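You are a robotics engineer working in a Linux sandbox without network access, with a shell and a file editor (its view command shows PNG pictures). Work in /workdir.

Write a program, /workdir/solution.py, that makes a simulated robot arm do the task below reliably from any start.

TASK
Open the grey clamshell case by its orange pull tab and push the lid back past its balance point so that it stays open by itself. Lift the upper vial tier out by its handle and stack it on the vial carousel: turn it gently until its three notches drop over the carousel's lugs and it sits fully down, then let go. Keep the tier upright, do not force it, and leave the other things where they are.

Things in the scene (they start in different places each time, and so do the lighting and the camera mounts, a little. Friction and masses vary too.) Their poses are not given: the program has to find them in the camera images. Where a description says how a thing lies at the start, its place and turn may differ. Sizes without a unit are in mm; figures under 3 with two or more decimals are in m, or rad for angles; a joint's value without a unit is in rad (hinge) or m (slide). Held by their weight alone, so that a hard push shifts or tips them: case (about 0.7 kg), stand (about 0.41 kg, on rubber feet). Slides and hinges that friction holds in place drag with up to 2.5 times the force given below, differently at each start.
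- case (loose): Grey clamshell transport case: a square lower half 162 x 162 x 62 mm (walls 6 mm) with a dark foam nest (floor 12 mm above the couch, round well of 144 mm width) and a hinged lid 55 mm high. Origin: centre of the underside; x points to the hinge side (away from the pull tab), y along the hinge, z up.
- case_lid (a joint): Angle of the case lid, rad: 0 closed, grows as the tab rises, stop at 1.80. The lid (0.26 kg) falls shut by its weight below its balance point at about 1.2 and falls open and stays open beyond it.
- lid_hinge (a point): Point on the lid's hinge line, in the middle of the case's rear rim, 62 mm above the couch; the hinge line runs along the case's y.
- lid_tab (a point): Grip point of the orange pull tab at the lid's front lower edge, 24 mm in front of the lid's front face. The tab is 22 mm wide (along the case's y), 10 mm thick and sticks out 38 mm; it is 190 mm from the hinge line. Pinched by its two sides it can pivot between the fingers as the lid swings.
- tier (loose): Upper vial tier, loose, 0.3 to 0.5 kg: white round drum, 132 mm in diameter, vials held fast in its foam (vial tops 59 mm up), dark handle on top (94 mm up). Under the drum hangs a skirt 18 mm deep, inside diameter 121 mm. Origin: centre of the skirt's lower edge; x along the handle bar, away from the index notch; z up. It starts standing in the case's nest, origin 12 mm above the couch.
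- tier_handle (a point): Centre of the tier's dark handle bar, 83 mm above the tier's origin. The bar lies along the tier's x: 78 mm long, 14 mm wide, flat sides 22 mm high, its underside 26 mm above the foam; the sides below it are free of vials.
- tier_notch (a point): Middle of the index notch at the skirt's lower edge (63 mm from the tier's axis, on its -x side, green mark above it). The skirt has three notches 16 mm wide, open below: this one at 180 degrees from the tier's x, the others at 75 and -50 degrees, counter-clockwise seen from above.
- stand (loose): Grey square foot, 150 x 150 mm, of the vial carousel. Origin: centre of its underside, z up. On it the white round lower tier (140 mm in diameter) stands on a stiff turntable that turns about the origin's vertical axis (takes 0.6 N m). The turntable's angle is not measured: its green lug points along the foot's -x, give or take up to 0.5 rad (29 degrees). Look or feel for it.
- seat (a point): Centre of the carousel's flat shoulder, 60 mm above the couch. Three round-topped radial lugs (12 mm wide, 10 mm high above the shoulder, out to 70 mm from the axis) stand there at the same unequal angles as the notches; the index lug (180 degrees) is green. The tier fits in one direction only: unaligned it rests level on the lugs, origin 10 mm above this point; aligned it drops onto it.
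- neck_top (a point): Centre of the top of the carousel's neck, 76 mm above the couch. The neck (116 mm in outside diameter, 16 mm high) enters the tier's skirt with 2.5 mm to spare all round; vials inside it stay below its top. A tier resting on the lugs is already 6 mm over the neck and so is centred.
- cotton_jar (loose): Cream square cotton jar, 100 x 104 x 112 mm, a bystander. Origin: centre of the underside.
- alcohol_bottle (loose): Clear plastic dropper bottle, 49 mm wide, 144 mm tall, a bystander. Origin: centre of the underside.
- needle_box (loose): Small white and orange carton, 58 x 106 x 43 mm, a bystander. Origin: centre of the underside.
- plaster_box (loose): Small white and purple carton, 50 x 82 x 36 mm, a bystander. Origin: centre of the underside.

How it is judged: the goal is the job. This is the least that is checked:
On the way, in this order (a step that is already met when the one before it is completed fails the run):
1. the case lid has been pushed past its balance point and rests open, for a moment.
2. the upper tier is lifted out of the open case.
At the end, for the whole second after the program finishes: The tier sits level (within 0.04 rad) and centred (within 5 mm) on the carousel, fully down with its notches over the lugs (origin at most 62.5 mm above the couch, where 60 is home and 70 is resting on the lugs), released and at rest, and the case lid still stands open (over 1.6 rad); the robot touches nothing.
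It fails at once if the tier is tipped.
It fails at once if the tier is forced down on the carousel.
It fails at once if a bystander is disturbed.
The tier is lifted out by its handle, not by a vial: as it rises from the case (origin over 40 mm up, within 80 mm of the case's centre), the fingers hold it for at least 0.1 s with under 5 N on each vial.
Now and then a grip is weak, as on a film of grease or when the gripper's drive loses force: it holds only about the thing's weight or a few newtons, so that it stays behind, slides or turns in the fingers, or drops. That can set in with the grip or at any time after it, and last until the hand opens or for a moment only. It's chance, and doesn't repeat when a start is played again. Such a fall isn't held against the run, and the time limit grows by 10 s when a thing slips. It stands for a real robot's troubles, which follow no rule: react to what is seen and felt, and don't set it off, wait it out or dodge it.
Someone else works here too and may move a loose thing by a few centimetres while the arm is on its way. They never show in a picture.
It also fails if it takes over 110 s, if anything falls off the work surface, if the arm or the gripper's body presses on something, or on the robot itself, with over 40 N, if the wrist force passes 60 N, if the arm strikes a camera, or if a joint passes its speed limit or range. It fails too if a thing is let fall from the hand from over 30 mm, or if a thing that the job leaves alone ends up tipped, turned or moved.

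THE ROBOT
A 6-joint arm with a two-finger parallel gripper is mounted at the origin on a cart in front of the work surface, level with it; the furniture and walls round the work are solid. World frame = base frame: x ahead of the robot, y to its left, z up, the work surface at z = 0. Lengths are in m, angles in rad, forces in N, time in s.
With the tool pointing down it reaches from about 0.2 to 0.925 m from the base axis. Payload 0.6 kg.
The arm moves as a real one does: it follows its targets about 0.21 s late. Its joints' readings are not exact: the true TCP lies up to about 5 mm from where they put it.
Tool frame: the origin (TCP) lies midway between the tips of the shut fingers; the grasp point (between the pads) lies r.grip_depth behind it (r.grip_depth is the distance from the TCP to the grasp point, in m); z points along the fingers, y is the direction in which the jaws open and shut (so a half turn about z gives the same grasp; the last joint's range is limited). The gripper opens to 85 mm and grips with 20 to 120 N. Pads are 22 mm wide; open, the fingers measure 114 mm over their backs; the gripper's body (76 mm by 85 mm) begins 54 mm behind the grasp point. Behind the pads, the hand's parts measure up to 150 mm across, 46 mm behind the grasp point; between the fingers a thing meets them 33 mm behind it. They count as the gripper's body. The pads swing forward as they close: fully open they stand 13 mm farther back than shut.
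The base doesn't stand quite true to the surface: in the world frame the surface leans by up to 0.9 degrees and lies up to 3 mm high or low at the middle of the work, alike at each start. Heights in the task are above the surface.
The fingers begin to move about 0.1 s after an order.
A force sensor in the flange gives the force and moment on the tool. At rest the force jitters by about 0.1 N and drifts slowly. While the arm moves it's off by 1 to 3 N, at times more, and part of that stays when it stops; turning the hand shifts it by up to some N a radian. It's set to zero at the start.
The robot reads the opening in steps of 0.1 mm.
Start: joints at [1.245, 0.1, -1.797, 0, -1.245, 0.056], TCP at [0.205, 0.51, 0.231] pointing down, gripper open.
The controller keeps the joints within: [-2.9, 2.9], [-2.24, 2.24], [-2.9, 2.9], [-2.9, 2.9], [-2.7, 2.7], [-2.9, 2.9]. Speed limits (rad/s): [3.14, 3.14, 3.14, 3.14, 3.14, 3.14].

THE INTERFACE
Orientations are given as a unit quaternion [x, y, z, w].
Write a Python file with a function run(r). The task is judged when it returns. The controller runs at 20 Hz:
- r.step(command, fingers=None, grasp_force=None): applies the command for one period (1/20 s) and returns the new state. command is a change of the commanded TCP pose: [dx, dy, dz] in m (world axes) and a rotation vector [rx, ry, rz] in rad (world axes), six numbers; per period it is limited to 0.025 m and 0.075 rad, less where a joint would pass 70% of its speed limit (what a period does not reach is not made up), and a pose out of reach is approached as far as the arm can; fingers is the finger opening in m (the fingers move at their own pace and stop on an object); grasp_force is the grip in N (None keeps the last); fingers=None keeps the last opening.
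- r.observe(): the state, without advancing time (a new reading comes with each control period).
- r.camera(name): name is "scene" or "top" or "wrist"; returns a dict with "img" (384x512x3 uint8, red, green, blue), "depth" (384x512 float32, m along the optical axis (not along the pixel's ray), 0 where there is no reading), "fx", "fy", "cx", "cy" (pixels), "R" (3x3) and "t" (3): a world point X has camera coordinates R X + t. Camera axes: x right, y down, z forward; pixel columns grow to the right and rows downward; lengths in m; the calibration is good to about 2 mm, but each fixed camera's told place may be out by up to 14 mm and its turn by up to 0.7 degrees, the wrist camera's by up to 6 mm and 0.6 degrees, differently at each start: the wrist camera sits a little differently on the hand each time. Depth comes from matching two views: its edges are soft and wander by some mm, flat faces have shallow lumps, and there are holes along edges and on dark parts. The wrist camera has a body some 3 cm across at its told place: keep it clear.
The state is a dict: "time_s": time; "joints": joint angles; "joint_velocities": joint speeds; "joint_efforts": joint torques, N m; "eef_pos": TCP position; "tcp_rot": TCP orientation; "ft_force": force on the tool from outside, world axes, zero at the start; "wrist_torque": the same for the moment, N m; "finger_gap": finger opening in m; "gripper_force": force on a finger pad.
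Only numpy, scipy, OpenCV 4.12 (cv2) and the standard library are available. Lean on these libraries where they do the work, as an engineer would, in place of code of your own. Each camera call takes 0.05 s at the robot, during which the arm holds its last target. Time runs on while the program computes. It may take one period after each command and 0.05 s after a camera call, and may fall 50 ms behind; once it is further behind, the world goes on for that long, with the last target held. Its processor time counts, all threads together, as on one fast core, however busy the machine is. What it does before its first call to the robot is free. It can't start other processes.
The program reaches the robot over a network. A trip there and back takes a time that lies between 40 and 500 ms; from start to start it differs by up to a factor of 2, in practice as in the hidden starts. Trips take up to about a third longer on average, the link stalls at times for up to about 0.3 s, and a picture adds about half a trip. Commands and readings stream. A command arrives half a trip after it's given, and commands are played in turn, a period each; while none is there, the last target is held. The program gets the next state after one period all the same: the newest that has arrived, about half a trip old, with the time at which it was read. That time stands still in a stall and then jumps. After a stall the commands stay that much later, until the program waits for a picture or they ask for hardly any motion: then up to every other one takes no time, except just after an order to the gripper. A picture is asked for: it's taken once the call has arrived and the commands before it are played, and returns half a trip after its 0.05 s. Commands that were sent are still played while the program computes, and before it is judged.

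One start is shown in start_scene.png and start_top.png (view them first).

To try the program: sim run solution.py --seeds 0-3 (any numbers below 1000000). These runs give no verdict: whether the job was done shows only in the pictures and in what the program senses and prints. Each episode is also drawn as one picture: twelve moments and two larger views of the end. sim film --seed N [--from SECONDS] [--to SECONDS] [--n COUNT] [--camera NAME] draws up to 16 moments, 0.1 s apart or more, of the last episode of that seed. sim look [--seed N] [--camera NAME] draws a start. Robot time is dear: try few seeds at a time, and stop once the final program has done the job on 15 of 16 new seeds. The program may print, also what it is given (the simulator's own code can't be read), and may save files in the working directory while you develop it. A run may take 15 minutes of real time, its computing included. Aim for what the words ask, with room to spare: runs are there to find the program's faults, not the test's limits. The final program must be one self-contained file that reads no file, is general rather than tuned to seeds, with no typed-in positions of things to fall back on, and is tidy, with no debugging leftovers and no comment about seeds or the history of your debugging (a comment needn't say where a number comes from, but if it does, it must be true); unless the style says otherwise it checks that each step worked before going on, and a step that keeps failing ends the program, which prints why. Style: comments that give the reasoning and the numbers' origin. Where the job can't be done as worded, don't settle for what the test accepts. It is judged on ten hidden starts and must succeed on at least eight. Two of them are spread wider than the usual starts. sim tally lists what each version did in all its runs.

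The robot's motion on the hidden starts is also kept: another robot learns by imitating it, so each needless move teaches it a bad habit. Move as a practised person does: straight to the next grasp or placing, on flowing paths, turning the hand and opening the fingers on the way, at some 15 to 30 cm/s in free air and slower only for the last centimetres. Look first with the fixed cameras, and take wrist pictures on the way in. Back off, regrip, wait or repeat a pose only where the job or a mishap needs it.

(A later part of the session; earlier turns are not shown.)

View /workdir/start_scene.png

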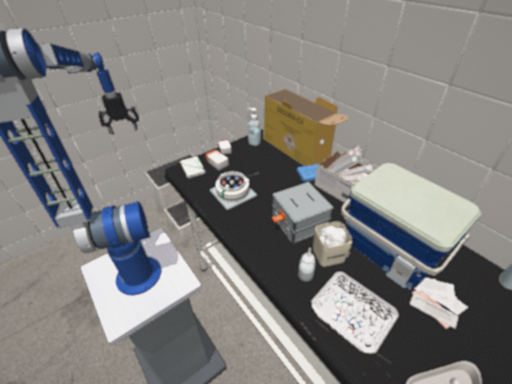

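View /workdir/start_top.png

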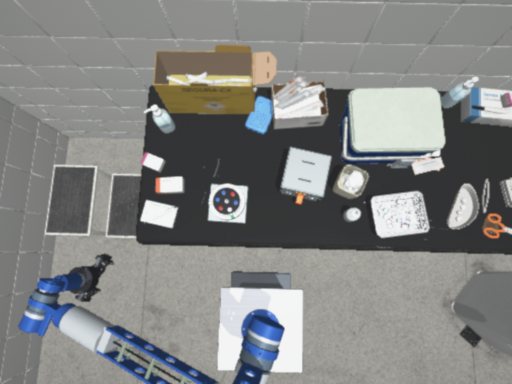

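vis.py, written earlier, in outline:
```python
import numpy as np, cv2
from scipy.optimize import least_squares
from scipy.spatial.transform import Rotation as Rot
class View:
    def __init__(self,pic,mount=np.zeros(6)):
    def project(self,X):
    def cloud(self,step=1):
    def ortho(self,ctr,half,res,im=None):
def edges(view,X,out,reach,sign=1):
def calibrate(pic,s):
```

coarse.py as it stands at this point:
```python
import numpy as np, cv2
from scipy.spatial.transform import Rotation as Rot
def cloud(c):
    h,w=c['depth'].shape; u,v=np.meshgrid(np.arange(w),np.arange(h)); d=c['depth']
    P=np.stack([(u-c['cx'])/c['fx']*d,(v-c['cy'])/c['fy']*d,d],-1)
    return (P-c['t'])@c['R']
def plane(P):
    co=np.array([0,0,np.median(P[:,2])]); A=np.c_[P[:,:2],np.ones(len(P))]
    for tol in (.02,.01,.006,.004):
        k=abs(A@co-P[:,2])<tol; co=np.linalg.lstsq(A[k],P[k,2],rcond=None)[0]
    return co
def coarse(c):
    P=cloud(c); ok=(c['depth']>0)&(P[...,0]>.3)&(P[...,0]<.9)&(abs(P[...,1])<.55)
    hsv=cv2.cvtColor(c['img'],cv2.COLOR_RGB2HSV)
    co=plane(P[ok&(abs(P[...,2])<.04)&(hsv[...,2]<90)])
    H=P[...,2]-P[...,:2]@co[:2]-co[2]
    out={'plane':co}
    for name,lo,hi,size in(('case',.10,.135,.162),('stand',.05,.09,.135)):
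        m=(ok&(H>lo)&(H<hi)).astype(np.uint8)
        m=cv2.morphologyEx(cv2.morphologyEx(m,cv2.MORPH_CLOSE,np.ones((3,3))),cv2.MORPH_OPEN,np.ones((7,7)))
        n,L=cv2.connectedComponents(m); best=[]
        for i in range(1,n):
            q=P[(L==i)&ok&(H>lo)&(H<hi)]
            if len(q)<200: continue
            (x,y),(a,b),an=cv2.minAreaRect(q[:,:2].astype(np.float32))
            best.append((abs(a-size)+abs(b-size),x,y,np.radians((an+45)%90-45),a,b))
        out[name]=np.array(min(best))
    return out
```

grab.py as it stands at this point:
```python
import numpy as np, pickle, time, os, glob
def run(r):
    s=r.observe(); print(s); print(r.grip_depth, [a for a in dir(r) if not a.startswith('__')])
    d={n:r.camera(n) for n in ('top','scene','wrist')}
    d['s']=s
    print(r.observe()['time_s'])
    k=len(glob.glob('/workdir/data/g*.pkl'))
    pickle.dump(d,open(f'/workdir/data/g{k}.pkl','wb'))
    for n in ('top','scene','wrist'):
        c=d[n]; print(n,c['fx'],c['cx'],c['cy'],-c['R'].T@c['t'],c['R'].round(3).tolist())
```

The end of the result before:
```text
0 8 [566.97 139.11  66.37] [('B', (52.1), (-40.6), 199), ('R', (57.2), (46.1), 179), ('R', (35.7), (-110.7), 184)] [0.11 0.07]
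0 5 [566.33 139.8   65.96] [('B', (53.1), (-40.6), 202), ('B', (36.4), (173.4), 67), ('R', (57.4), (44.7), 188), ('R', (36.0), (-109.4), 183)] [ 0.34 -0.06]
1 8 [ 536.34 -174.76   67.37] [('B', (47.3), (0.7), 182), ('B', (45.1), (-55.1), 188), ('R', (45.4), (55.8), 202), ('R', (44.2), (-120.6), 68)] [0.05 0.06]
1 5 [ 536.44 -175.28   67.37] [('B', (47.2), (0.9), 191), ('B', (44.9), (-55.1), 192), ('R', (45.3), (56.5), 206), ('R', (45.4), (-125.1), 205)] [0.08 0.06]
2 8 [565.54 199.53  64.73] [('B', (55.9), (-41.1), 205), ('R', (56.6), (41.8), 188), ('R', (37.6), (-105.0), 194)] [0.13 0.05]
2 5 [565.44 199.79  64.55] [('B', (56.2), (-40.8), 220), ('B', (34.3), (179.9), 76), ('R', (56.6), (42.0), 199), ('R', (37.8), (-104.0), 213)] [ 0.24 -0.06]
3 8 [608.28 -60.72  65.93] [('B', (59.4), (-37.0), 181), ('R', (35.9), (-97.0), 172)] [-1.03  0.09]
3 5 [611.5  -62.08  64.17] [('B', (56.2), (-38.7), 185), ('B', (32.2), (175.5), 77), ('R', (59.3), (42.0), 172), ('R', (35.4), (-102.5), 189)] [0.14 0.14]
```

```bash
cd /workdir; cat > lay.py <<'E'
from vis import *
from coarse import plane
import pickle
np.set_printoptions(precision=2,suppress=True,linewidth=170)
def onz(v,u,h,co):
    d=np.c_[(u-v.c)/v.f,np.ones(len(u))]@v.R; n=np.r_[-co[:2],1]; return v.eye+d*((co[2]+h-v.eye@n)/(d@n))[:,None]
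for k in range(4):
    pics,log=pickle.load(open(f'data/s{k}.pkl','rb'))
    m=calibrate(pics[1],pics[1]['s'])
    for i in (8,5):
        v=View(pics[i],m); P=v.cloud(); ok=np.isfinite(P[...,2])
        co=plane(P[ok&(abs(P[...,2])<.015)&(v.grey<70)]); H=P[...,2]-P[...,:2]@co[:2]-co[2]
        ctr=np.array([[.581,.1385],[.536,-.175],[.581,.195],[.629,-.06]][k]); near=np.linalg.norm(P[...,:2]-ctr,axis=-1)
        Q=P[(near<.071)&(near>.054)&(v.grey>100)&(abs(H-.0615)<.003)]
        o=least_squares(lambda p:np.linalg.norm(Q[:,:2]-p[:2],axis=1)-p[2],[*ctr,.063],loss='cauchy',f_scale=.003).x
        a=np.linspace(-np.pi,np.pi,90,endpoint=False); E=np.c_[np.cos(a),np.sin(a),0*a]; T=np.c_[-np.sin(a),np.cos(a),0*a]
        X=np.r_[o[:2],co@np.r_[o[:2],1]+.0615]+.066*E; u,_,s=edges(v,X,(E,T),4,-1); Y=onz(v,u[s>30],.0615,co)
        o=least_squares(lambda p:np.linalg.norm(Y[:,:2]-p[:2],axis=1)-p[2],o,loss='cauchy',f_scale=.0005).x
        Hn=P[(near<.045)&(abs(H-.106)<.002)][:,:2]; e=np.linalg.svd(Hn-Hn.mean(0),full_matrices=False)[2][0]; e*=np.sign(e[0]); yaw=np.arctan2(e[1],e[0])
        r,g,b=np.moveaxis(v.rgb.astype(float),-1,0); out=[]; Rz=np.array([e,[-e[1],e[0]]])
        for n,mk in (('B',(b-r>.22*(b+r+25))&(b>g+6)),('R',(r-np.maximum(g,b)>.3*(r+g+25)))):
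            N,L,st,ce=cv2.connectedComponentsWithStats(mk.astype(np.uint8))
            for j in range(1,N):
                if 40<st[j,4]<1500:
                    x=onz(v,ce[j][None],.074,co)[0]; d=x[:2]-o[:2]; D=(x@v.R.T+v.t)[2]
                    if np.linalg.norm(d)<.06: out.append((n,(Rz@d*1e3).round(1).tolist(),round(st[j,4]*(D/v.f[0])**2*1e6*D/(v.eye[2]-x[2]))))
        print(k,i,o*1e3,out, (Rz@(Hn.mean(0)-o[:2])*1e3))
E
python3 lay.py
```

```text
0 8 [581.41 141.13  67.16] [('B', [47.5, -0.8], 205), ('B', [25.5, -38.2], 199), ('R', [25.7, 36.9], 179), ('R', [-26.7, -37.5], 184)] [ 3.38 -0.77]
0 5 [581.71 141.08  67.13] [('B', [47.3, -0.6], 217), ('B', [25.6, -38.0], 202), ('B', [-51.2, 0.3], 67), ('R', [25.5, 37.0], 188), ('R', [-26.7, -37.7], 183)] [ 2.3  -0.68]
1 8 [ 536.34 -174.76   67.37] [('B', [47.3, 0.6], 182), ('B', [25.8, -37.0], 188), ('R', [25.5, 37.5], 202), ('R', [-22.5, -38.1], 68)] [ 4.09 -0.69]
1 5 [ 536.44 -175.28   67.36] [('B', [47.2, 0.7], 191), ('B', [25.7, -36.8], 192), ('R', [25.0, 37.8], 206), ('R', [-26.1, -37.2], 205)] [ 2.31 -0.55]
2 8 [581.63 196.2   66.83] [('B', [47.5, -0.1], 207), ('B', [25.8, -37.5], 205), ('R', [25.7, 36.9], 188), ('R', [-26.1, -37.2], 194)] [ 3.09 -0.56]
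2 5 [581.88 196.15  66.95] [('B', [47.2, -0.3], 216), ('B', [25.3, -37.7], 220), ('B', [-51.1, -0.2], 76), ('R', [25.6, 36.9], 199), ('R', [-26.3, -37.2], 213)] [ 2.27 -0.4 ]
3 8 [629.76 -59.72  66.84] [('B', [47.6, 0.1], 179), ('B', [25.8, -37.0], 181), ('R', [25.8, 37.2], 173), ('R', [-26.0, -36.8], 172)] [ 2.87 -0.29]
3 5 [630.16 -60.19  67.01] [('B', [47.0, 0.3], 196), ('B', [25.3, -37.1], 185), ('B', [-50.7, 0.4], 77), ('R', [25.3, 37.8], 172), ('R', [-26.2, -36.6], 189)] [ 2.9 -0.1]
```

```bash
cd /workdir; cat > solution.py <<'E'
"""Open the clamshell case, lift the vial tier out and stack it on the carousel.

The top camera gives the rough layout. The wrist camera, calibrated at the start against the
gripper's own outline, gives each pose just before it is needed. The last picture shows the held
tier and the carousel together, so errors of camera and arm largely cancel where the fit is tight.

Poses are 4x4 matrices in the world frame. The "hand" frame is the tool frame turned half round its
x axis: origin at the TCP, z up when the fingers point down, x towards the wrist camera.
Sizes come from the task description unless they are marked as measured.
"""
import itertools

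import cv2
import numpy as np
from scipy.optimize import least_squares
from scipy.spatial import cKDTree
from scipy.spatial.transform import Rotation

MM = 1e-3
PERIOD = 0.05
ATTEMPTS = 4

# Case, in its own frame. The heights of the two top faces are measured in wrist depth pictures.
CASE_HALF = 81 * MM
LID_TOP = 120 * MM
TAB_TOP = 73 * MM
TAB_TIP = CASE_HALF + 38 * MM
TAB_MIDDLE = CASE_HALF + 24 * MM
HINGE = np.array([190 * MM - TAB_MIDDLE, 0, 62 * MM])
NEST_FLOOR = 12 * MM

# Tier and carousel, in their own frames. The tier's foam and all vial caps are measured in wrist
# pictures. The white caps are left out: they do not stand out by colour.
TIER_RADIUS = 66 * MM
TIER_FOAM = 47 * MM
HANDLE_TOP = 94 * MM
HANDLE_WIDTH = 14 * MM
TIER_CAPS = ("BRBR", np.array([[47.4, 0, 62], [25.7, 37.3, 62], [25.7, -37.3, 62],
                               [-26.1, -37.3, 62]]) * MM)
SEAT_HEIGHT = 60 * MM
LUG_TOP = 10 * MM
NECK_TOP = 16 * MM
CAROUSEL_CAPS = ("BBRBR", np.array([[36 * np.cos(a), 36 * np.sin(a), 11]
                                    for a in np.radians([0, 60, 120, 240, 300])]) * MM)
CAP_AREA = 190 * MM ** 2

# Edges of the open gripper that the wrist camera sees against the floor, measured by a joint fit
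# to several start pictures: (from, to, direction to the background, samples), in mm in the tool
# frame, for the +y half. Pads and palm lie at different depths, which tells shift from turn.
GRIPPER_EDGES = [((9.9, 44, -13.6), (9.9, 47.5, -13.6), (0, 0, 1), 3),
                 ((7, 42.7, -13.6), (-7, 42.7, -13.6), (0, -1, 0), 8),
                 ((-9.9, 42.7, -18), (-9.9, 42.7, -29), (-1, 0, 0), 6),
                 ((18.5, 24.15, -80), (18.5, 19.85, -85), (0, -1, 0), 6),
                 ((11.8, 9.5, -73.7), (11.8, 14, -73.7), (0, 0, 1), 5)]

FREE_SPEED = 0.28
ACCELERATION = 0.7
# Paths count 1 rad as 0.22 m, so at full speed the hand turns below the 1.5 rad/s allowed.
METRIC = np.array([1, 1, 1, 0.22, 0.22, 0.22])
# Motion and turning shift the force reading by up to about 8 N, so a bump must show more.
BUMP_FORCE = 15.0
EMPTY_GAP = 8 * MM


class Failure(Exception):
    """The job cannot go on."""


class Mishap(Exception):
    """A step went wrong in a way that another try may mend."""


class Slip(Mishap):
    """The fingers have lost what they held."""


# ---------------------------------------------------------------- geometry

def pose(x=0.0, y=0.0, z=0.0, yaw=0.0, pitch=0.0, roll=0.0):
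    T = np.eye(4)
    T[:3, :3] = Rotation.from_euler("ZYX", [yaw, pitch, roll]).as_matrix()
    T[:3, 3] = x, y, z
    return T


def coordinates(T):
    """The six numbers that pose() takes."""
    return np.r_[T[:3, 3], Rotation.from_matrix(T[:3, :3]).as_euler("ZYX")]


def apply(T, points):
    return np.asarray(points) @ T[:3, :3].T + T[:3, 3]


def into(T, points):
    """World points expressed in the frame T."""
    return (np.asarray(points) - T[:3, 3]) @ T[:3, :3]


def between(A, B):
    """The pose B expressed in the frame A."""
    return np.linalg.inv(A) @ B


def fit_plane(points, tolerances):
    """A frame whose x-y plane fits the points, outliers being dropped round by round."""
    A = np.c_[points[:, :2], np.ones(len(points))]
    plane = np.array([0, 0, np.median(points[:, 2])])
    for tolerance in tolerances:
        near = abs(A @ plane - points[:, 2]) < tolerance
        plane = np.linalg.lstsq(A[near], points[near, 2], rcond=None)[0]
    return pose(z=plane[2], pitch=-np.arctan(plane[0]), roll=np.arctan(plane[1]))


def align(model, seen):
    """The rigid motion that best lays the model points on the seen ones."""
    turn = Rotation.align_vectors(seen - seen.mean(0), model - model.mean(0))[0]
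    T = np.eye(4)
    T[:3, :3] = turn.as_matrix()
    T[:3, 3] = seen.mean(0) - turn.apply(model.mean(0))
    return T


FLIP = pose(roll=np.pi)


def hand_of(state):
    tool = pose(*state["eef_pos"])
    tool[:3, :3] = Rotation.from_quat(state["tcp_rot"]).as_matrix()
    return tool @ FLIP


# ---------------------------------------------------------------- seeing

def camera_of(picture):
    """The camera's pose as it is told."""
    T = np.eye(4)
    T[:3, :3], T[:3, 3] = picture["R"], picture["t"]
    return np.linalg.inv(T)


class View:
    """A picture with its camera pose, its point cloud and the couch plane seen in it."""

    def __init__(self, picture, correction=np.eye(4)):
        self.rgb = picture["img"].astype(np.float32)
        self.focal = np.array([picture["fx"], picture["fy"]])
        self.centre = np.array([picture["cx"], picture["cy"]])
        self.camera = camera_of(picture) @ correction
        self.depth = np.where(picture["depth"] > 0, picture["depth"], np.nan)
        rows, columns = np.indices(self.depth.shape)
        self.cloud = apply(self.camera, self.rays(np.dstack([columns, rows])) * self.depth[..., None])

    def rays(self, pixels):
        flat = (pixels - self.centre) / self.focal
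        return np.concatenate([flat, np.ones_like(flat[..., :1])], -1)

    def pixels(self, points, camera):
        local = into(camera, points)
        return local[:, :2] / local[:, 2:] * self.focal + self.centre

    def on_plane(self, pixels, frame, height):
        """Where the pixels' rays meet the plane z = height of a frame, in that frame."""
        camera = between(frame, self.camera)
        rays = self.rays(pixels) @ camera[:3, :3].T
        return camera[:3, 3] + rays * (height - camera[2, 3]) / rays[:, 2:]

    def couch(self):
        """The work surface: the dark points near z = 0 (the cart's top is white)."""
        points, colours = self.cloud[::3, ::3], self.rgb[::3, ::3]
        points = points[(abs(points[..., 2]) < 0.04) & (colours.max(-1) < 100)]
        if len(points) < 300:
            raise Mishap("the couch is not in view")
        return fit_plane(points, np.array([20, 10, 5, 3]) * MM)

    def blobs(self, mask, least):
        """(centroid, pixel rows and columns) of each connected patch of the mask."""
        count, labels, stats, centroids = cv2.connectedComponentsWithStats(mask.astype(np.uint8))
        for i in range(1, count):
            left, top, width, height, area = stats[i]
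            if area >= least:
                rows, columns = np.nonzero(labels[top:top + height, left:left + width] == i)
                yield centroids[i], (rows + top, columns + left)

    def caps(self):
        """(colour, pixel, point) of each wholly visible red or blue vial cap.

        Colour ratios are used since the hand throws hard shadows. A partly hidden cap would give
        a wrong centre, so each must have about a cap's area.
        """
        red, green, blue = cv2.split(self.rgb)
        masks = {"B": (blue - red > 0.22 * (blue + red + 25)) & (blue > green + 6),
                 "R": red - np.maximum(green, blue) > 0.3 * (red + green + 25)}
        found = []
        for colour, mask in masks.items():
            for pixel, patch in self.blobs(mask, 40):
                depths = self.depth[patch]
                if np.isfinite(depths).sum() < 10:
                    continue
                depth = np.nanmedian(depths)
                point = apply(self.camera, self.rays(pixel) * depth)
                slant = depth / (self.camera[2, 3] - point[2])
                area = len(depths) * depth ** 2 / self.focal.prod() * slant
                if 0.72 < area / CAP_AREA < 1.5:
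                    found.append((colour, pixel, point))
        return found


def fit_outline(image, edges, pixels, spread, reaches):
    """Fit straight model edges to the steps in an image; returns (parameters, share matched).

    edges holds (from, to, direction to the brighter side, samples). pixels(p, points) projects
    model points for the parameters p, which lie within about `spread` of zero. Each round seeks
    the strongest step within `reach` pixels across each edge.
    """
    points = np.vstack([np.linspace(a, b, n) for a, b, _, n in edges])
    along = np.vstack([[np.subtract(b, a)] * n for a, b, _, n in edges])
    brighter = np.vstack([[side] * n for _, _, side, n in edges])
    image = np.ascontiguousarray(image)
    rows = np.arange(len(points))
    scaled = np.zeros(len(spread))
    for reach in reaches:
        p = scaled * spread
        at = pixels(p, points)
        normal = (pixels(p, points + 0.01 * along) - at)[:, ::-1] * [1, -1]
        normal *= (normal * (pixels(p, points + 0.1 * MM * brighter) - at)).sum(1, keepdims=True)
        normal /= np.linalg.norm(normal, axis=1, keepdims=True)
        offsets = np.arange(-reach - 1, reach + 1.25, 0.5)
        lines = (at[:, None] + offsets[:, None] * normal[:, None]).astype(np.float32)
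        profile = cv2.remap(image, lines, None, cv2.INTER_CUBIC, borderMode=cv2.BORDER_REPLICATE)
        steps = profile[:, 4:] - profile[:, :-4]
        k = steps.argmax(1).clip(1, steps.shape[1] - 2)
        before, peak, after = steps[rows, k - 1], steps[rows, k], steps[rows, k + 1]
        vertex = np.clip(0.5 * (before - after) / (before - 2 * peak + after - 1e-3), -1, 1)
        found = at + (offsets[k + 2] + 0.5 * vertex)[:, None] * normal
        clear = (peak > 8) & (at > 0).all(1) & (at < image.shape[::-1]).all(1)

        def misses(s):
            return ((pixels(s * spread, points) - found) * normal).sum(1) * clear

        # An edge is located to about 0.3 pixels; the second part is the prior.
        scaled = least_squares(lambda s: np.r_[misses(s) / 0.3, s], scaled, loss="soft_l1",
                               ftol=1e-3, max_nfev=20).x
    return scaled * spread, np.mean(clear & (abs(misses(scaled)) < 1))


def calibrate_wrist(picture, hand):
    """The wrist camera's true pose in the frame of its told one, from the gripper's outline."""
    view = View(picture)
    tool = between(view.camera, hand @ FLIP)
    edges = [(np.multiply(a, half) * MM, np.multiply(b, half) * MM, np.multiply(side, half), n)
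             for a, b, side, n in GRIPPER_EDGES for half in ([1, 1, 1], [1, -1, 1])]
    p, matched = fit_outline(view.rgb[..., 1], edges,
                             lambda p, points: view.pixels(apply(tool, points), pose(*p)),
                             np.array([3 * MM] * 3 + [0.005] * 3), (24, 8, 3, 2))
    if matched < 0.7:
        raise Failure("the wrist camera does not see the gripper's outline")
    print("mount", p * 1000, matched) #DEV
    return pose(*p)


def find_shut_case(view):
    """The shut case's pose to a few mm, or None: an orange patch with the lid's square behind it."""
    couch = view.couch()
    cloud = into(couch, view.cloud)
    red, green, blue = cv2.split(view.rgb)
    orange = (red > 1.25 * green + 5) & (green > 1.1 * blue) & (abs(cloud[..., 2] - TAB_TOP) < 0.025)
    # One point per 4 mm cell makes the count an area, whichever camera it is.
    cell = 4 * MM
    tops = cloud[abs(cloud[..., 2] - LID_TOP) < 0.012][:, :2]
    tops = np.unique(np.round(tops / cell) @ [1, 1j]) * cell
    yaws = np.arange(-np.pi, np.pi, 0.03)
    best, case = 0.2 * (2 * CASE_HALF / cell) ** 2, None
    for _, patch in view.blobs(cv2.morphologyEx(orange.astype(np.uint8), cv2.MORPH_CLOSE, np.ones((3, 3))), 10):
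        tab = np.nanmedian(cloud[patch], 0)[:2] @ [1, 1j]
        local = (tops[abs(tops - tab) < 0.23] - tab) * np.exp(-1j * yaws)[:, None] - TAB_MIDDLE
        inside = (np.maximum(abs(local.real), abs(local.imag)) < CASE_HALF + cell / 2).sum(1)
        if inside.max() > best:
            best = inside.max()
            yaw = np.angle(np.exp(1j * yaws[inside >= 0.98 * best]).mean())
            case = couch @ pose(tab.real, tab.imag, 0, yaw) @ pose(TAB_MIDDLE)
    return case


def measure_shut_case(view):
    """The shut case's pose from a close picture: the tab's outline places it, the lid's turns it."""
    case = find_shut_case(view)
    if case is None:
        raise Mishap("the shut case is not in the wrist picture")
    # The edges are rounded: their outline lies about 2 mm below the top faces.
    lid, tab, half = LID_TOP - 2 * MM, TAB_TOP - 2 * MM, CASE_HALF
    edges = [((-half, -0.07, lid), (-half, 0.07, lid), (1, 0, 0), 20),
             ((-TAB_TIP, -6 * MM, tab), (-TAB_TIP, 6 * MM, tab), (1, 0, 0), 8)]
    for side in (1, -1):
        edges += [((-0.07, side * half, lid), (0, side * half, lid), (0, -side, 0), 10),
                  ((-0.113, side * 11 * MM, tab), (-0.099, side * 11 * MM, tab), (0, -side, 0), 6)]

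    def pixels(p, points):
        # Shading shifts the lid's apparent edges, so its front and its width may give a little.
        on_lid = points[:, 2:] > (lid + tab) / 2
        shifted = points + on_lid * ([p[3], 0, 0] + points * [0, p[4] / half, 0])
        return view.pixels(apply(case @ pose(p[0], p[1], 0, p[2]), shifted), view.camera)

    p, matched = fit_outline(view.rgb[..., 0], edges, pixels,
                             np.array([5 * MM, 5 * MM, 0.05, MM, MM]), (12, 4, 2))
    print("case fit", p * 1000, matched) #DEV
    if matched < 0.5:
        raise Mishap("the case's outline does not fit")
    return case @ pose(p[0], p[1], 0, p[2])


def find_carousel(view):
    """The seat's rough pose in the top picture: a disc of the right height with a green lug."""
    couch = view.couch()
    cloud = into(couch, view.cloud)
    level = abs(cloud[..., 2] - SEAT_HEIGHT - LUG_TOP / 2) < 0.018
    pixel = (view.camera[2, 3] - SEAT_HEIGHT) / view.focal[0]
    radius = np.hypot(*np.mgrid[-30:31, -30:31]) * pixel
    disc, ring = radius < 0.06, abs(radius - 0.085) < 0.007
    score = cv2.filter2D(level.astype(np.float32), -1, disc / disc.sum() - ring / ring.sum())
    if score.max() < 0.55:
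        raise Failure("the carousel is not in the top picture")
    peak = np.array([np.unravel_index(score.argmax(), score.shape)[::-1]])
    centre = view.on_plane(peak, couch, SEAT_HEIGHT + LUG_TOP)[0, :2]
    centre = cloud[level & (np.linalg.norm(cloud[..., :2] - centre, axis=-1) < 0.078)][:, :2].mean(0)
    rim = abs(np.linalg.norm(cloud[..., :2] - centre, axis=-1) - 0.065) < 0.015
    red, green, blue = view.rgb[rim].T
    greenness = green - np.maximum(red, blue)
    lug = cloud[rim][greenness >= 0.7 * greenness.max()][:, :2].mean(0)
    return couch @ pose(*centre, SEAT_HEIGHT, np.arctan2(*(centre - lug)[::-1]))


def match_caps(caps, layout, expected, reach):
    """Match seen caps to a layout near the expected pose: (pose, model points, pixels) or None."""
    colours, model = layout
    caps = [cap for cap in caps if np.linalg.norm(cap[2] - apply(expected, model.mean(0))) < reach]
    if len(caps) < 3:
        return None
    pixels, seen = np.array([cap[1] for cap in caps]), np.array([cap[2] for cap in caps])
    alike = np.array([[colour == cap[0] for cap in caps] for colour in colours])
    best, match = 0, None
    for trio in map(list, itertools.combinations(range(len(model)), 3)):
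        sides = np.linalg.norm(model[trio] - np.roll(model[trio], 1, 0), axis=1)
        for choice in map(list, itertools.product(*map(np.flatnonzero, alike[trio]))):
            if abs(np.linalg.norm(seen[choice] - np.roll(seen[choice], 1, 0), axis=1) - sides).max() > 3 * MM:
                continue
            T = align(model[trio], seen[choice])
            i, j = np.nonzero(alike & (np.linalg.norm(apply(T, model)[:, None] - seen, axis=2) < 3 * MM))
            # A mirror image would fit upside down. Between equals, the expected turn decides.
            score = len(i) + 0.4 * T[:3, 0] @ expected[:3, 0]
            if T[2, 2] > 0.7 and len(i) >= 3 and score > best:
                best, match = score, (T, model[i], pixels[j])
    return match


def place_on_plane(view, frame, model, pixels):
    """Slide and turn a frame in its own plane until the caps lie on their pixels' rays."""
    return frame @ align(model, view.on_plane(pixels, frame, model[0, 2]))


def measure_tier(view, expected, reach):
    """The tier's pose, or None. Its foam gives height and tilt, its caps place and turn."""
    match = match_caps(view.caps(), TIER_CAPS, expected, reach)
    if match is None:
        return None
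    rough, model, pixels = match
    points = into(rough, view.cloud[::2, ::2].reshape(-1, 3)) - [0, 0, TIER_FOAM]
    foam = points[(np.hypot(points[:, 0], points[:, 1]) < 0.056) & (abs(points[:, 2]) < 6 * MM)]
    if len(foam) < 100:
        return None
    plane = fit_plane(foam, np.array([4, 2, 1, 1]) * MM)
    return place_on_plane(view, rough @ plane, model, pixels)


def measure_seat(view, expected):
    """The seat's pose, x away from the green lug, or None. The caps turn with the lugs."""
    match = match_caps(view.caps(), CAROUSEL_CAPS, expected, 0.13)
    if match is None:
        return None
    print("seat caps", len(match[1]), "z", into(view.couch(), match[0][:3, 3])[2]) #DEV
    return place_on_plane(view, view.couch() @ pose(z=SEAT_HEIGHT), *match[1:])


# ---------------------------------------------------------------- moving

def rounded(corners, blend):
    """A dense path along rows of pose coordinates, corners rounded over up to `blend` each way."""
    lengths = np.linalg.norm(np.diff(corners, axis=0) * METRIC, axis=1) + 1e-9
    share = np.minimum(blend / lengths, 0.5)
    share[[0, -1]] = np.minimum(blend / lengths[[0, -1]], 0.9)
    u = np.linspace(0, 1, 20)[:, None]
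    path = [corners[:1]]
    for i in range(1, len(corners) - 1):
        enter = corners[i] + share[i - 1] * (corners[i - 1] - corners[i])
        leave = corners[i] + share[i] * (corners[i + 1] - corners[i])
        path.append((1 - u) ** 2 * enter + 2 * u * (1 - u) * corners[i] + u ** 2 * leave)
    return np.vstack(path + [corners[-1:]])


def timed(path, speed, last):
    """One pose per period along a path, from rest to rest, slow over the `last` metres."""
    arc = np.r_[0, np.cumsum(np.linalg.norm(np.diff(path, axis=0) * METRIC, axis=1) + 1e-9)]
    s = np.linspace(0, arc[-1], 200)
    near = np.sqrt(0.05 ** 2 + 2 * ACCELERATION * np.maximum(s[::-1] - last, 0))
    v = np.minimum(np.minimum(speed, near), np.sqrt(2 * ACCELERATION * np.minimum(s, s[::-1])))
    t = np.r_[0, np.cumsum(np.diff(s) * 2 / (v[1:] + v[:-1]))]
    at = np.interp(np.linspace(0, t[-1], int(t[-1] / PERIOD) + 2)[1:], t, s)
    return np.column_stack([np.interp(at, arc, column) for column in path.T])


class Arm:
    """Keeps the commanded hand pose and watches force and grip while it moves."""

    def __init__(self, r):
        self.r = r
        self.state = r.observe()
        self.target = hand_of(self.state)
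        self.holding = False
        picture = r.camera("wrist")
        self.mount = between(self.target, camera_of(picture))
        self.correction = calibrate_wrist(picture, self.target)

    @property
    def hand(self):
        return hand_of(self.state)

    def look(self):
        """A wrist view and the hand's pose at the moment it was taken."""
        picture = self.r.camera("wrist")
        return View(picture, self.correction), camera_of(picture) @ np.linalg.inv(self.mount)

    def step(self, target, fingers=None, force=None):
        turn = Rotation.from_matrix(target[:3, :3] @ self.target[:3, :3].T).as_rotvec()
        self.state = self.r.step(np.r_[target[:3, 3] - self.target[:3, 3], turn], fingers, force)
        self.target = target
        if self.holding and self.state["finger_gap"] < EMPTY_GAP:
            self.holding = False
            raise Slip("the grip has slipped")

    def wait(self, seconds):
        for _ in range(round(seconds / PERIOD)):
            self.step(self.target)

    def follow(self, path, speed=FREE_SPEED, last=0.0, fingers=None):
        """Run along a path. On a bump, go back to just before the place where it was felt."""
        rest = self.state["ft_force"]
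        steps = timed(path, speed, last)
        for i, step in enumerate(steps):
            self.step(pose(*step), fingers)
            if np.linalg.norm(self.state["ft_force"] - rest) > BUMP_FORCE:
                distance = np.linalg.norm(steps[:i + 1, :3] - self.state["eef_pos"], axis=1)
                for back in steps[max(distance.argmin() - 3, 0):i][::-1]:
                    self.step(pose(*back))
                self.wait(0.4)
                raise Mishap("the hand has bumped into something")

    def move(self, *poses, blend=0.1, **how):
        corners = np.array([coordinates(T) for T in (self.target, *poses)])
        self.follow(rounded(corners, blend), **how)

    def grip(self, width, force):
        """Close on a thing of the given width."""
        self.step(self.target, 0.0, force)
        for _ in range(40):
            if self.state["gripper_force"] > 0.5 * force or self.state["finger_gap"] < EMPTY_GAP:
                break
            self.step(self.target)
        if abs(self.state["finger_gap"] - width) > 4 * MM:
            raise Mishap(f"the fingers have closed to {self.state['finger_gap'] / MM:.0f} mm, "
                         f"not to {width / MM:.0f} mm")
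        self.holding = True

    def release(self, opening):
        """Open the fingers. Orders are played in turn, so a move may follow once they are clear."""
        self.holding = False
        self.step(self.target, opening)
        self.wait(0.3)


# ---------------------------------------------------------------- the job

class Job:
    TAB_OPENING = 60 * MM
    HANDLE_OPENING = 48 * MM
    # Fingertips 13 mm above the foam: the whole bar lies on the pads and can slide far before it
    # is lost.
    GRASP = pose(z=TIER_FOAM + 13 * MM)
    # Height of the carried tier's skirt above the couch: about 20 mm over the carousel's neck.
    CARRY = 0.097

    def __init__(self, r):
        top = View(r.camera("top"))
        self.case = find_shut_case(top)
        if self.case is None:
            raise Failure("the case is not in the top picture")
        self.seat = find_carousel(top)
        # What stands tall enough to be in the carried tier's way, the case apart.
        points = top.cloud[::2, ::2].reshape(-1, 3)
        local = into(self.case, points)
        self.tall = points[(local[:, 2] > self.CARRY - 0.01) & (local[:, 2] < 0.45)
                           & (abs(local[:, :2]).max(1) > CASE_HALF + 0.012)
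                           & (np.hypot(local[:, 0], local[:, 1]) < 0.6)]
        self.top_case = self.case
        self.seat_seen = False
        self.arm = Arm(r)

    # ------------------------------------------------------------ the lid

    def tab_pose(self, angle):
        """The hand's pose when it holds the tab with the lid at this angle.

        The tab pivots 13 mm from the fingertips and 26 mm from the lid's face, which keeps the
        pads' corners off that face. The hand starts leaning back so that its body clears the lid.
        The pivot's friction acts on the case across the lid: upwards at first, where the case's
        weight takes it, but sideways later, where it would drag the case. So from about 1.1 rad on
        the hand turns with the lid.
        """
        pitch = -0.5 + 0.12 * np.logaddexp(0, (angle - 1.1) / 0.12)
        radius = 0.192 - 1.5 * MM * np.sin(angle) ** 2
        pivot = apply(pose(*HINGE, pitch=angle), [-radius, 0, 6 * MM])
        return self.case @ pose(*pivot, pitch=pitch) @ pose(z=-13 * MM)

    def open_lid(self):
        arm = self.arm
        for _ in range(ATTEMPTS):
            try:
                # High enough to clear the lid even if the rough pose is some centimetres out.
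                vantage = self.case @ pose(-0.135, 0, 0.14, pitch=-0.4)
                arm.move(vantage @ pose(z=0.05), vantage, blend=0.25, fingers=self.TAB_OPENING)
                self.case = measure_shut_case(arm.look()[0])
                print("case", coordinates(self.case), "top", coordinates(self.top_case)) #DEV
                grasp = self.tab_pose(0)
                arm.move(grasp @ pose(z=0.04), grasp, last=0.012)
                arm.wait(0.1)
                arm.grip(22 * MM, 20)
                # Let go just short of the stop at 1.8 rad: the lid settles the rest by itself.
                swing = [coordinates(self.tab_pose(angle)) for angle in np.linspace(0, 1.72, 60)]
                arm.follow(np.array(swing), speed=0.22, last=0.01)
                arm.wait(0.2)
                arm.release(self.HANDLE_OPENING)
                return
            except Mishap as mishap:
                print("Opening the lid:", mishap)
            # A lost lid falls either shut or open. Back away from the hinge and see which.
            arm.release(self.TAB_OPENING)
            away = arm.target[:3, 3] - apply(self.case, HINGE)
            clear = pose(*(0.03 * away / np.linalg.norm(away) + [0, 0, 0.02])) @ arm.target
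            clear[2, 3] = max(clear[2, 3], 0.17)
            arm.move(clear)
            view = arm.look()[0]
            shut = find_shut_case(view)
            if shut is not None:
                self.case = shut
            elif self.lid_angle(view) > 1.6:
                return
        raise Failure("the lid could not be opened")

    def lid_angle(self, view):
        """The raised lid's angle: the least angle, about the hinge, of what is seen of it."""
        x, y, z = (into(self.case, view.cloud[::2, ::2].reshape(-1, 3)) - HINGE).T
        lid = (abs(y) < CASE_HALF + 0.01) & (x > -0.015) & (z > 0.04) & (np.hypot(x, z) < 0.17)
        return np.percentile(np.arctan2(z[lid], -x[lid]), 2) if lid.sum() > 100 else 0.0

    # ------------------------------------------------------------ the tier

    def level(self, T, height):
        """The pose T stood upright at a height above the couch."""
        x, y, _, yaw, _, _ = coordinates(between(self.case, T))
        return self.case @ pose(x, y, height, yaw)

    def look_into_case(self):
        """Move from the tab to just above the handle, check the lid and find the tier."""
        nest = self.case @ pose(z=NEST_FLOOR)
        vantage = nest @ pose(z=HANDLE_TOP + 0.04)
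        height = into(self.case, self.arm.target[:3, 3])[2]
        self.arm.move(self.case @ pose(0.03, 0, height), vantage, fingers=self.HANDLE_OPENING)
        view = self.arm.look()[0]
        tier = measure_tier(view, nest, 0.12)
        if tier is not None:
            print("tier in case", coordinates(between(self.case, tier)), "lid", self.lid_angle(view)) #DEV
            # The tier stands in the middle of the case, so it shows whether the case has moved.
            x, y, _ = into(self.case, tier[:3, 3])
            self.case = self.case @ pose(x, y)
        angle = self.lid_angle(view)
        if angle < 1.6:
            raise Failure(f"the lid does not stand open ({angle:.2f} rad)")
        return tier

    def search_tier(self, place):
        """Find a tier that is not where it should be, from well above the place it was lost."""
        for height in (0.22, 0.3):
            vantage = self.level(place, height)
            self.arm.move(self.level(self.arm.target, height), vantage, fingers=self.HANDLE_OPENING)
            tier = measure_tier(self.arm.look()[0], self.level(place, NEST_FLOOR), 0.25)
            if tier is not None:
                return tier
        raise Failure("the tier cannot be found")

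    def pick(self, tier):
        grasp = tier @ self.GRASP
        self.arm.move(grasp @ pose(z=0.055), grasp, blend=0.04, last=0.01)
        self.arm.wait(0.05)
        self.arm.grip(HANDLE_WIDTH, 30)

    def plan_carry(self, start, extra):
        """Tier poses from above `start` to a place from which the camera sees the carousel.

        The held tier hides from the camera a disc centred 33 mm behind the tier's axis, 96 mm in
        radius at the height of the carousel's caps. With the carousel's centre 120 mm from that of
        the disc, at least three coloured caps show. Of such places, ahead or to either side, take
        the one with the shortest way that keeps clear of the lid and of tall things.
        """
        lid = [(x, y, 0) for x in (HINGE[0], 0.13, 0.18) for y in np.linspace(-1, 1, 17) * CASE_HALF]
        obstacles = cKDTree(np.vstack([self.tall, apply(self.case, lid)])[:, :2])
        above = self.level(start, self.CARRY + extra + 0.01)
        best, plan = np.inf, None
        for bearing, bow in itertools.product(np.linspace(-0.75, 0.75, 7), (0, 0.03, 0.06, 0.1)):
            ahead = (0.12 + extra) * np.array([np.cos(bearing), np.sin(bearing)]) - [0.033, 0]
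            vantage = self.level(self.seat @ pose(*-ahead), self.CARRY + extra)
            middle = pose(*(coordinates(above) + coordinates(vantage)) / 2)
            middle[:3, 3] -= bow * self.case[:3, 0]
            corners = np.array([T[:2, 3] for T in (above, middle, vantage, self.seat)])
            way = np.vstack([np.linspace(a, b, 8) for a, b in zip(corners, corners[1:])])
            room = obstacles.query(way)[0] - TIER_RADIUS
            cost = np.linalg.norm(np.diff(corners, axis=0), axis=1).sum()
            cost += 2 * np.maximum(0.03 - room, 0).sum()
            if cost < best:
                best, plan = cost, (above, middle, vantage)
        return plan

    def stack(self):
        """Carry the held tier to the carousel and seat it."""
        arm = self.arm
        held = np.linalg.inv(self.GRASP)
        extra = 0.0
        for _ in range(ATTEMPTS):
            try:
                to_hand = np.linalg.inv(held)
                arm.move(*(T @ to_hand for T in self.plan_carry(arm.target @ held, extra)),
                         blend=0.04, speed=0.25)
                view, hand = arm.look()
                tier = measure_tier(view, hand @ held, 0.08)
                seat = measure_seat(view, self.seat)
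                if tier is None or seat is None:
                    extra = 0.035
                    raise Mishap("tier and carousel are not both in the picture")
                print("held", coordinates(between(hand, tier)), "seat", coordinates(seat), "moved", coordinates(between(self.seat, seat))) #DEV
                held, self.seat, self.seat_seen = between(hand, tier), seat, True
                self.lower(held)
                return
            except Slip:
                raise
            except Mishap as mishap:
                print("Stacking the tier:", mishap)
        raise Failure("the tier could not be seated")

    def lower(self, held):
        """Bring the tier over the neck and feel it down until it stands on the shoulder."""
        arm = self.arm
        to_hand = np.linalg.inv(held)
        height = NECK_TOP + 7 * MM
        arm.move(self.seat @ pose(z=height + 0.008) @ to_hand, self.seat @ pose(z=height) @ to_hand)
        arm.wait(0.5)
        rest = arm.state["ft_force"]
        while height > -4 * MM:
            height -= 0.006 * PERIOD
            arm.step(self.seat @ pose(z=height) @ to_hand)
            at = coordinates(between(self.seat, arm.hand @ held))
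            force = arm.state["ft_force"] - rest
            print(round(height*1e3,1), at*1e3, force, arm.state["wrist_torque"]) #DEV
            if force[2] > 3:
                break
        for _ in range(14): #DEV
            arm.step(self.seat @ pose(z=height) @ to_hand) #DEV
            print(round(height*1e3,1), coordinates(between(self.seat, arm.hand @ held))*1e3, arm.state["ft_force"] - rest, arm.state["wrist_torque"]) #DEV

    def is_seated(self, tier):
        x, y, z, _, pitch, roll = coordinates(between(self.seat, tier))
        print("tier on seat", coordinates(between(self.seat, tier))) #DEV
        return (self.seat_seen and np.hypot(x, y) < 5 * MM and abs(z) < 2.5 * MM
                and np.hypot(pitch, roll) < 0.04)

    def move_tier(self):
        arm = self.arm
        # The top camera's error is much the same at the case, now seen close, and elsewhere.
        shift = pose(*(self.case - self.top_case)[:3, 3])
        self.seat, self.tall = shift @ self.seat, apply(shift, self.tall)
        tier, place = self.look_into_case(), self.case
        for _ in range(ATTEMPTS):
            if tier is None:
                tier = self.search_tier(place)
            if self.is_seated(tier):
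                return
            try:
                self.pick(tier)
                self.stack()
                arm.release(self.HANDLE_OPENING)
                arm.move(arm.target @ pose(z=0.075))
                tier, place = measure_tier(arm.look()[0], self.seat, 0.12), self.seat
            except Mishap as mishap:
                print("Moving the tier:", mishap)
                tier, place = None, arm.hand
                arm.release(self.HANDLE_OPENING)
        if not self.is_seated(self.search_tier(place) if tier is None else tier):
            raise Failure("the tier does not sit on the carousel")


def run(r):
    np.set_printoptions(precision=4, suppress=True, linewidth=200) #DEV
    try:
        job = Job(r)
        job.open_lid()
        job.move_tier()
        print("Done: the lid stands open and the tier sits on the carousel.")
    except (Failure, Mishap) as reason:
        print("Stopped:", reason)
E
python3 - <<'E'
from solution import *
import pickle,time
np.set_printoptions(precision=4,suppress=True,linewidth=170)
for k in range(8):
    d=pickle.load(open(f'data/g{k}.pkl','rb'))
    t=time.process_time(); v=View(d['top']); a=find_shut_case(v); b=find_carousel(v); t1=time.process_time()
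    calibrate_wrist(d['wrist'],hand_of(d['s'])); print(coordinates(a),coordinates(b),t1-t,time.process_time()-t1)
for k in range(4):
    pics,log=pickle.load(open(f'data/s{k}.pkl','rb'))
    m=calibrate_wrist(pics[1],hand_of(pics[1]['s']))
    t=time.process_time(); c=measure_shut_case(View(pics[2],m)); print(coordinates(c),time.process_time()-t)
    print(coordinates(between(c,measure_shut_case(View(pics[3],m)))))
    for i in (4,5,8):
        t=time.process_time(); v=View(pics[i],m); T=measure_tier(v,c,.15); t=time.process_time()-t
        print(i,None if T is None else coordinates(between(c,T)),t)
E
```

```text
mount [-1.4089 -0.3258  3.8205  1.411   5.3203  3.6882] 1.0
[ 0.6061 -0.069   0.0047  0.0384  0.0118  0.0039] [ 0.5742  0.2006  0.066  -0.1205  0.0123  0.002 ] 0.2227395780000001 0.15729639900000003
mount [-3.3483 -3.4503  2.1546  4.6097  7.9245  4.1374] 1.0
[ 0.5798  0.141   0.0019 -0.0816  0.0109  0.0112] [ 0.5686 -0.1387  0.0586  0.0163  0.0097  0.0123] 0.17392716000000008 0.06577465500000002
mount [ 3.1769 -2.8014  1.649   4.6507  3.7826  0.0118] 1.0
[ 0.5373 -0.1506 -0.0155  0.2334  0.0057  0.022 ] [0.4571 0.2273 0.053  0.383  0.0024 0.0226] 0.15543934800000003 0.06571120499999994
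mount [-1.131  -3.8389 -0.5345 -5.3704 -2.7483  5.7338] 1.0
[ 0.5797  0.2046  0.0099 -0.2016  0.0074  0.0145] [ 0.5686  0.0056  0.0669 -0.0307  0.0048  0.0156] 0.1427088059999999 0.07818440799999982
mount [-0.5547  1.8794 -2.7659  5.0199  0.9713 -1.0514] 1.0
[ 0.5885  0.1674 -0.0108 -0.2466  0.0161  0.0086] [ 0.4975 -0.0048  0.0483  0.1348  0.0117  0.014 ] 0.14260682599999974 0.07956645900000003
mount [-2.6334 -1.3662  5.4516  3.2486  3.1117  2.473 ] 1.0
[ 0.5386  0.1564  0.0045 -0.0666  0.005   0.0045] [ 0.5854 -0.0929  0.0631  0.4714  0.002   0.0064] 0.159049483 0.09274149500000028
mount [-2.2782  4.0833  0.173  -4.2764  1.414  -1.4695] 1.0
[ 0.6056 -0.132  -0.0076 -0.1116  0.0098  0.0095] [0.5227 0.1829 0.0564 0.2032 0.0064 0.0121] 0.16270188099999983 0.07848921099999995
mount [ 1.6865 -0.5735  2.5836  5.7173 -2.106   1.9877] 1.0
[ 0.5775 -0.142   0.0032 -0.1866  0.0008  0.0125] [ 0.5443  0.1207  0.0664  0.1332 -0.0032  0.0121] 0.17526746699999984 0.08203466299999995
mount [-3.3487 -3.4306  2.1627  4.912   7.9901  4.2233] 1.0
case fit [  4.0299   0.4572  -4.4828 -12.7292  -0.9585] 0.85
[ 0.5765  0.1399 -0.0039 -0.0561  0.0097  0.0084] 0.17657429999999996
case fit [ 2.3077  4.5671 41.66   -5.7523 -3.2773] 0.5166666666666667
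[-0.0105 -0.0047  0.0002 -0.0439  0.0012  0.0007]
4 [ 0.004   0.0018  0.0114 -0.1044  0.0008  0.0006] 0.0658247150000002
5 [ 0.0042  0.0017  0.0118 -0.1025  0.0014 -0.0004] 0.06294040400000034
8 [ 0.004   0.0018  0.012  -0.1036  0.0012  0.0005] 0.06128265300000013
mount [ 3.1791 -2.7706  1.6467  4.5981  3.7531  0.2318] 1.0
case fit [ -9.8725  -2.1456 -31.5636  -0.1786  -0.8427] 0.8666666666666667
[ 0.5421 -0.1729 -0.0079  0.1868  0.0106  0.0096] 0.09963387700000048
case fit [ 1.526   5.9    52.2765 -5.2041 -0.0156] 0.5333333333333333
[ 0.0024 -0.005   0.0003 -0.0512  0.002  -0.0003]
4 [-0.0069 -0.0006  0.0129  0.0904 -0.0024 -0.0008] 0.06322420299999987
5 [-0.0071 -0.0002  0.0126  0.092   0.0017  0.0014] 0.06263586399999976
8 [-0.0068  0.0002  0.0127  0.094   0.0003  0.0005] 0.0635064639999996
mount [-1.1215 -3.8575 -0.5494 -5.3326 -2.6822  5.6176] 1.0
case fit [-8.103  -0.4022 -3.4757 -0.1723 -1.5739] 0.9833333333333333
[ 0.5615  0.2    -0.0019 -0.2051  0.0073  0.0062] 0.11752803600000039
case fit [-5.0313  2.4476 22.0314  1.4099 -0.8017] 0.45
Traceback (most recent call last):
  File "<stdin>", line 12, in <module>
  File "/workdir/solution.py", line 308, in measure_shut_case
    raise Mishap("the case's outline does not fit")
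solution.Mishap: the case's outline does not fit
```

```bash
cd /workdir; python3 - <<'E'
s=open('solution.py').read()
a=s.index("def find_shut_case"); b=s.index("def measure_shut_case")
s=s[:a]+'''def find_shut_case(view):
    """The shut case's pose to a few mm, or None: an orange patch with the lid's square behind it."""
    couch = view.couch()
    cloud = into(couch, view.cloud)
    red, green, blue = cv2.split(view.rgb)
    orange = (red > 1.25 * green + 5) & (green > 1.1 * blue) & (abs(cloud[..., 2] - TAB_TOP) < 0.025)
    orange = cv2.morphologyEx(orange.astype(np.uint8), cv2.MORPH_CLOSE, np.ones((3, 3)))
    # Places on the couch are complex numbers here. One point per 4 mm cell makes a count an area,
    # whichever camera it is.
    cell = 4 * MM
    tops = cloud[abs(cloud[..., 2] - LID_TOP) < 0.012][:, :2]
    tops = np.unique(np.round(tops / cell) @ [1, 1j]) * cell
    turns = np.exp(1j * np.arange(-np.pi, np.pi, 0.05))
    best, found = 0.2 * (2 * CASE_HALF / cell) ** 2, None
    for _, patch in view.blobs(orange, 10):
        tab = np.nanmedian(cloud[patch], 0)[:2] @ [1, 1j]
        local = (tops[abs(tops - tab) < 0.23] - tab) / turns[:, None] - TAB_MIDDLE
        inside = (np.maximum(abs(local.real), abs(local.imag)) < CASE_HALF).sum(1)
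        if inside.max() > best:
            best, found = inside.max(), (tab, turns[inside.argmax()])
    if found is None:
        return None
    # The patch takes in the tab's base plate, so the lid's front edge gives distance and turn.
    tab, turn = found
    local = (tops - tab) / turn
    strips = [(y, local.real[(abs(local.imag - y) < 5 * MM) & (abs(local.real - 0.03) < 0.05)])
              for y in np.linspace(-0.065, 0.065, 14)]
    across, front = np.array([(y, x.min()) for y, x in strips if len(x)]).T
    slope, distance = theilslopes(front, across, method="joint")[:2]
    return (couch @ pose(tab.real, tab.imag, 0, np.angle(turn)) @ pose(distance, yaw=-np.arctan(slope))
            @ pose(CASE_HALF + cell / 2))


'''+s[b:]
s=s.replace("import Rotation\n","import Rotation\nfrom scipy.stats import theilslopes\n")
s=s.replace('''        rows, columns = np.indices(self.depth.shape)
        self.cloud = apply(self.camera, self.rays(np.dstack([columns, rows])) * self.depth[..., None])
''','''        across = ((np.arange(self.depth.shape[1]) - self.centre[0]) / self.focal[0]).astype(np.float32)
        down = ((np.arange(self.depth.shape[0]) - self.centre[1]) / self.focal[1]).astype(np.float32)
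        local = cv2.merge([across * self.depth, down[:, None] * self.depth, self.depth])
        self.cloud = cv2.transform(local, self.camera[:3])
''')
s=s.replace('''    cloud = into(couch, view.cloud)
''','''    cloud = view.cloud_in(couch)
''')
s=s.replace('''    def pixels(self, points, camera):''','''    def cloud_in(self, frame):
        return cv2.transform(self.cloud, np.linalg.inv(frame)[:3])

    def pixels(self, points, camera):''')
s=s.replace("into(rough, view.cloud[::2, ::2].reshape(-1, 3))","view.cloud_in(rough)[::2, ::2].reshape(-1, 3)")
s=s.replace("into(self.case, view.cloud[::2, ::2].reshape(-1, 3))","view.cloud_in(self.case)[::2, ::2].reshape(-1, 3)")
open('solution.py','w').write(s)
E
cat > t1.py <<'E'
from solution import *
import pickle,time
np.set_printoptions(precision=4,suppress=True,linewidth=170)
for k in range(8):
    d=pickle.load(open(f'data/g{k}.pkl','rb'))
    t=time.process_time(); v=View(d['top']); a=find_shut_case(v); b=find_carousel(v); t1=time.process_time()
    print(coordinates(a),coordinates(b),t1-t)
for k in range(4):
    pics,log=pickle.load(open(f'data/s{k}.pkl','rb'))
    m=calibrate_wrist(pics[1],hand_of(pics[1]['s']))
    t=time.process_time(); c=measure_shut_case(View(pics[2],m)); print(coordinates(c),time.process_time()-t)
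    print(coordinates(between(c,measure_shut_case(View(pics[3],m)))))
    for i in (4,5,8):
        t=time.process_time(); v=View(pics[i],m); T=measure_tier(v,c,.15); t=time.process_time()-t
        print(i,None if T is None else coordinates(between(c,T)),t)
E
python3 t1.py
```

```text
[ 0.5987 -0.0721  0.0048  0.0018  0.012   0.0034] [ 0.5742  0.2006  0.066  -0.1205  0.0123  0.002 ] 0.18993458200000002
[ 0.5722  0.1449  0.002  -0.04    0.0104  0.0117] [ 0.5686 -0.1387  0.0586  0.0163  0.0097  0.0123] 0.2016795199999999
[ 0.5332 -0.1551 -0.0155  0.1971  0.0065  0.0218] [0.4571 0.2273 0.053  0.383  0.0024 0.0226] 0.1740277079999999
[ 0.5771  0.2094  0.01   -0.1532  0.0067  0.0149] [ 0.5686  0.0056  0.0669 -0.0307  0.0048  0.0156] 0.15848794099999997
[ 0.5829  0.1712 -0.0107 -0.2205  0.0159  0.0091] [ 0.4975 -0.0048  0.0483  0.1348  0.0117  0.014 ] 0.1586758330000002
[ 0.5309  0.1628  0.0046 -0.      0.0047  0.0048] [ 0.5854 -0.0929  0.0631  0.4714  0.002   0.0064] 0.14655208700000033
[ 0.5941 -0.1336 -0.0075 -0.1494  0.0102  0.0092] [0.5227 0.1829 0.0564 0.2032 0.0064 0.0121] 0.14381617600000007
[ 0.565  -0.1296  0.0034 -0.0673 -0.0007  0.0125] [ 0.5443  0.1207  0.0664  0.1332 -0.0032  0.0121] 0.16172149099999977
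mount [-3.3487 -3.4306  2.1627  4.912   7.9901  4.2233] 1.0
case fit [ -2.0538  -0.059  -10.3783   0.4688  -0.9574] 1.0
[ 0.5583  0.1409 -0.0038 -0.0557  0.0097  0.0084] 0.14168942500000004
case fit [-6.0405  4.7902 33.6499 -0.151  -0.1431] 0.06666666666666667
Traceback (most recent call last):
  File "/workdir/t1.py", line 12, in <module>
    print(coordinates(between(c,measure_shut_case(View(pics[3],m)))))
                                ~~~~~~~~~~~~~~~~~^^^^^^^^^^^^^^^^^
  File "/workdir/solution.py", line 324, in measure_shut_case
    raise Mishap("the case's outline does not fit")
solution.Mishap: the case's outline does not fit
```

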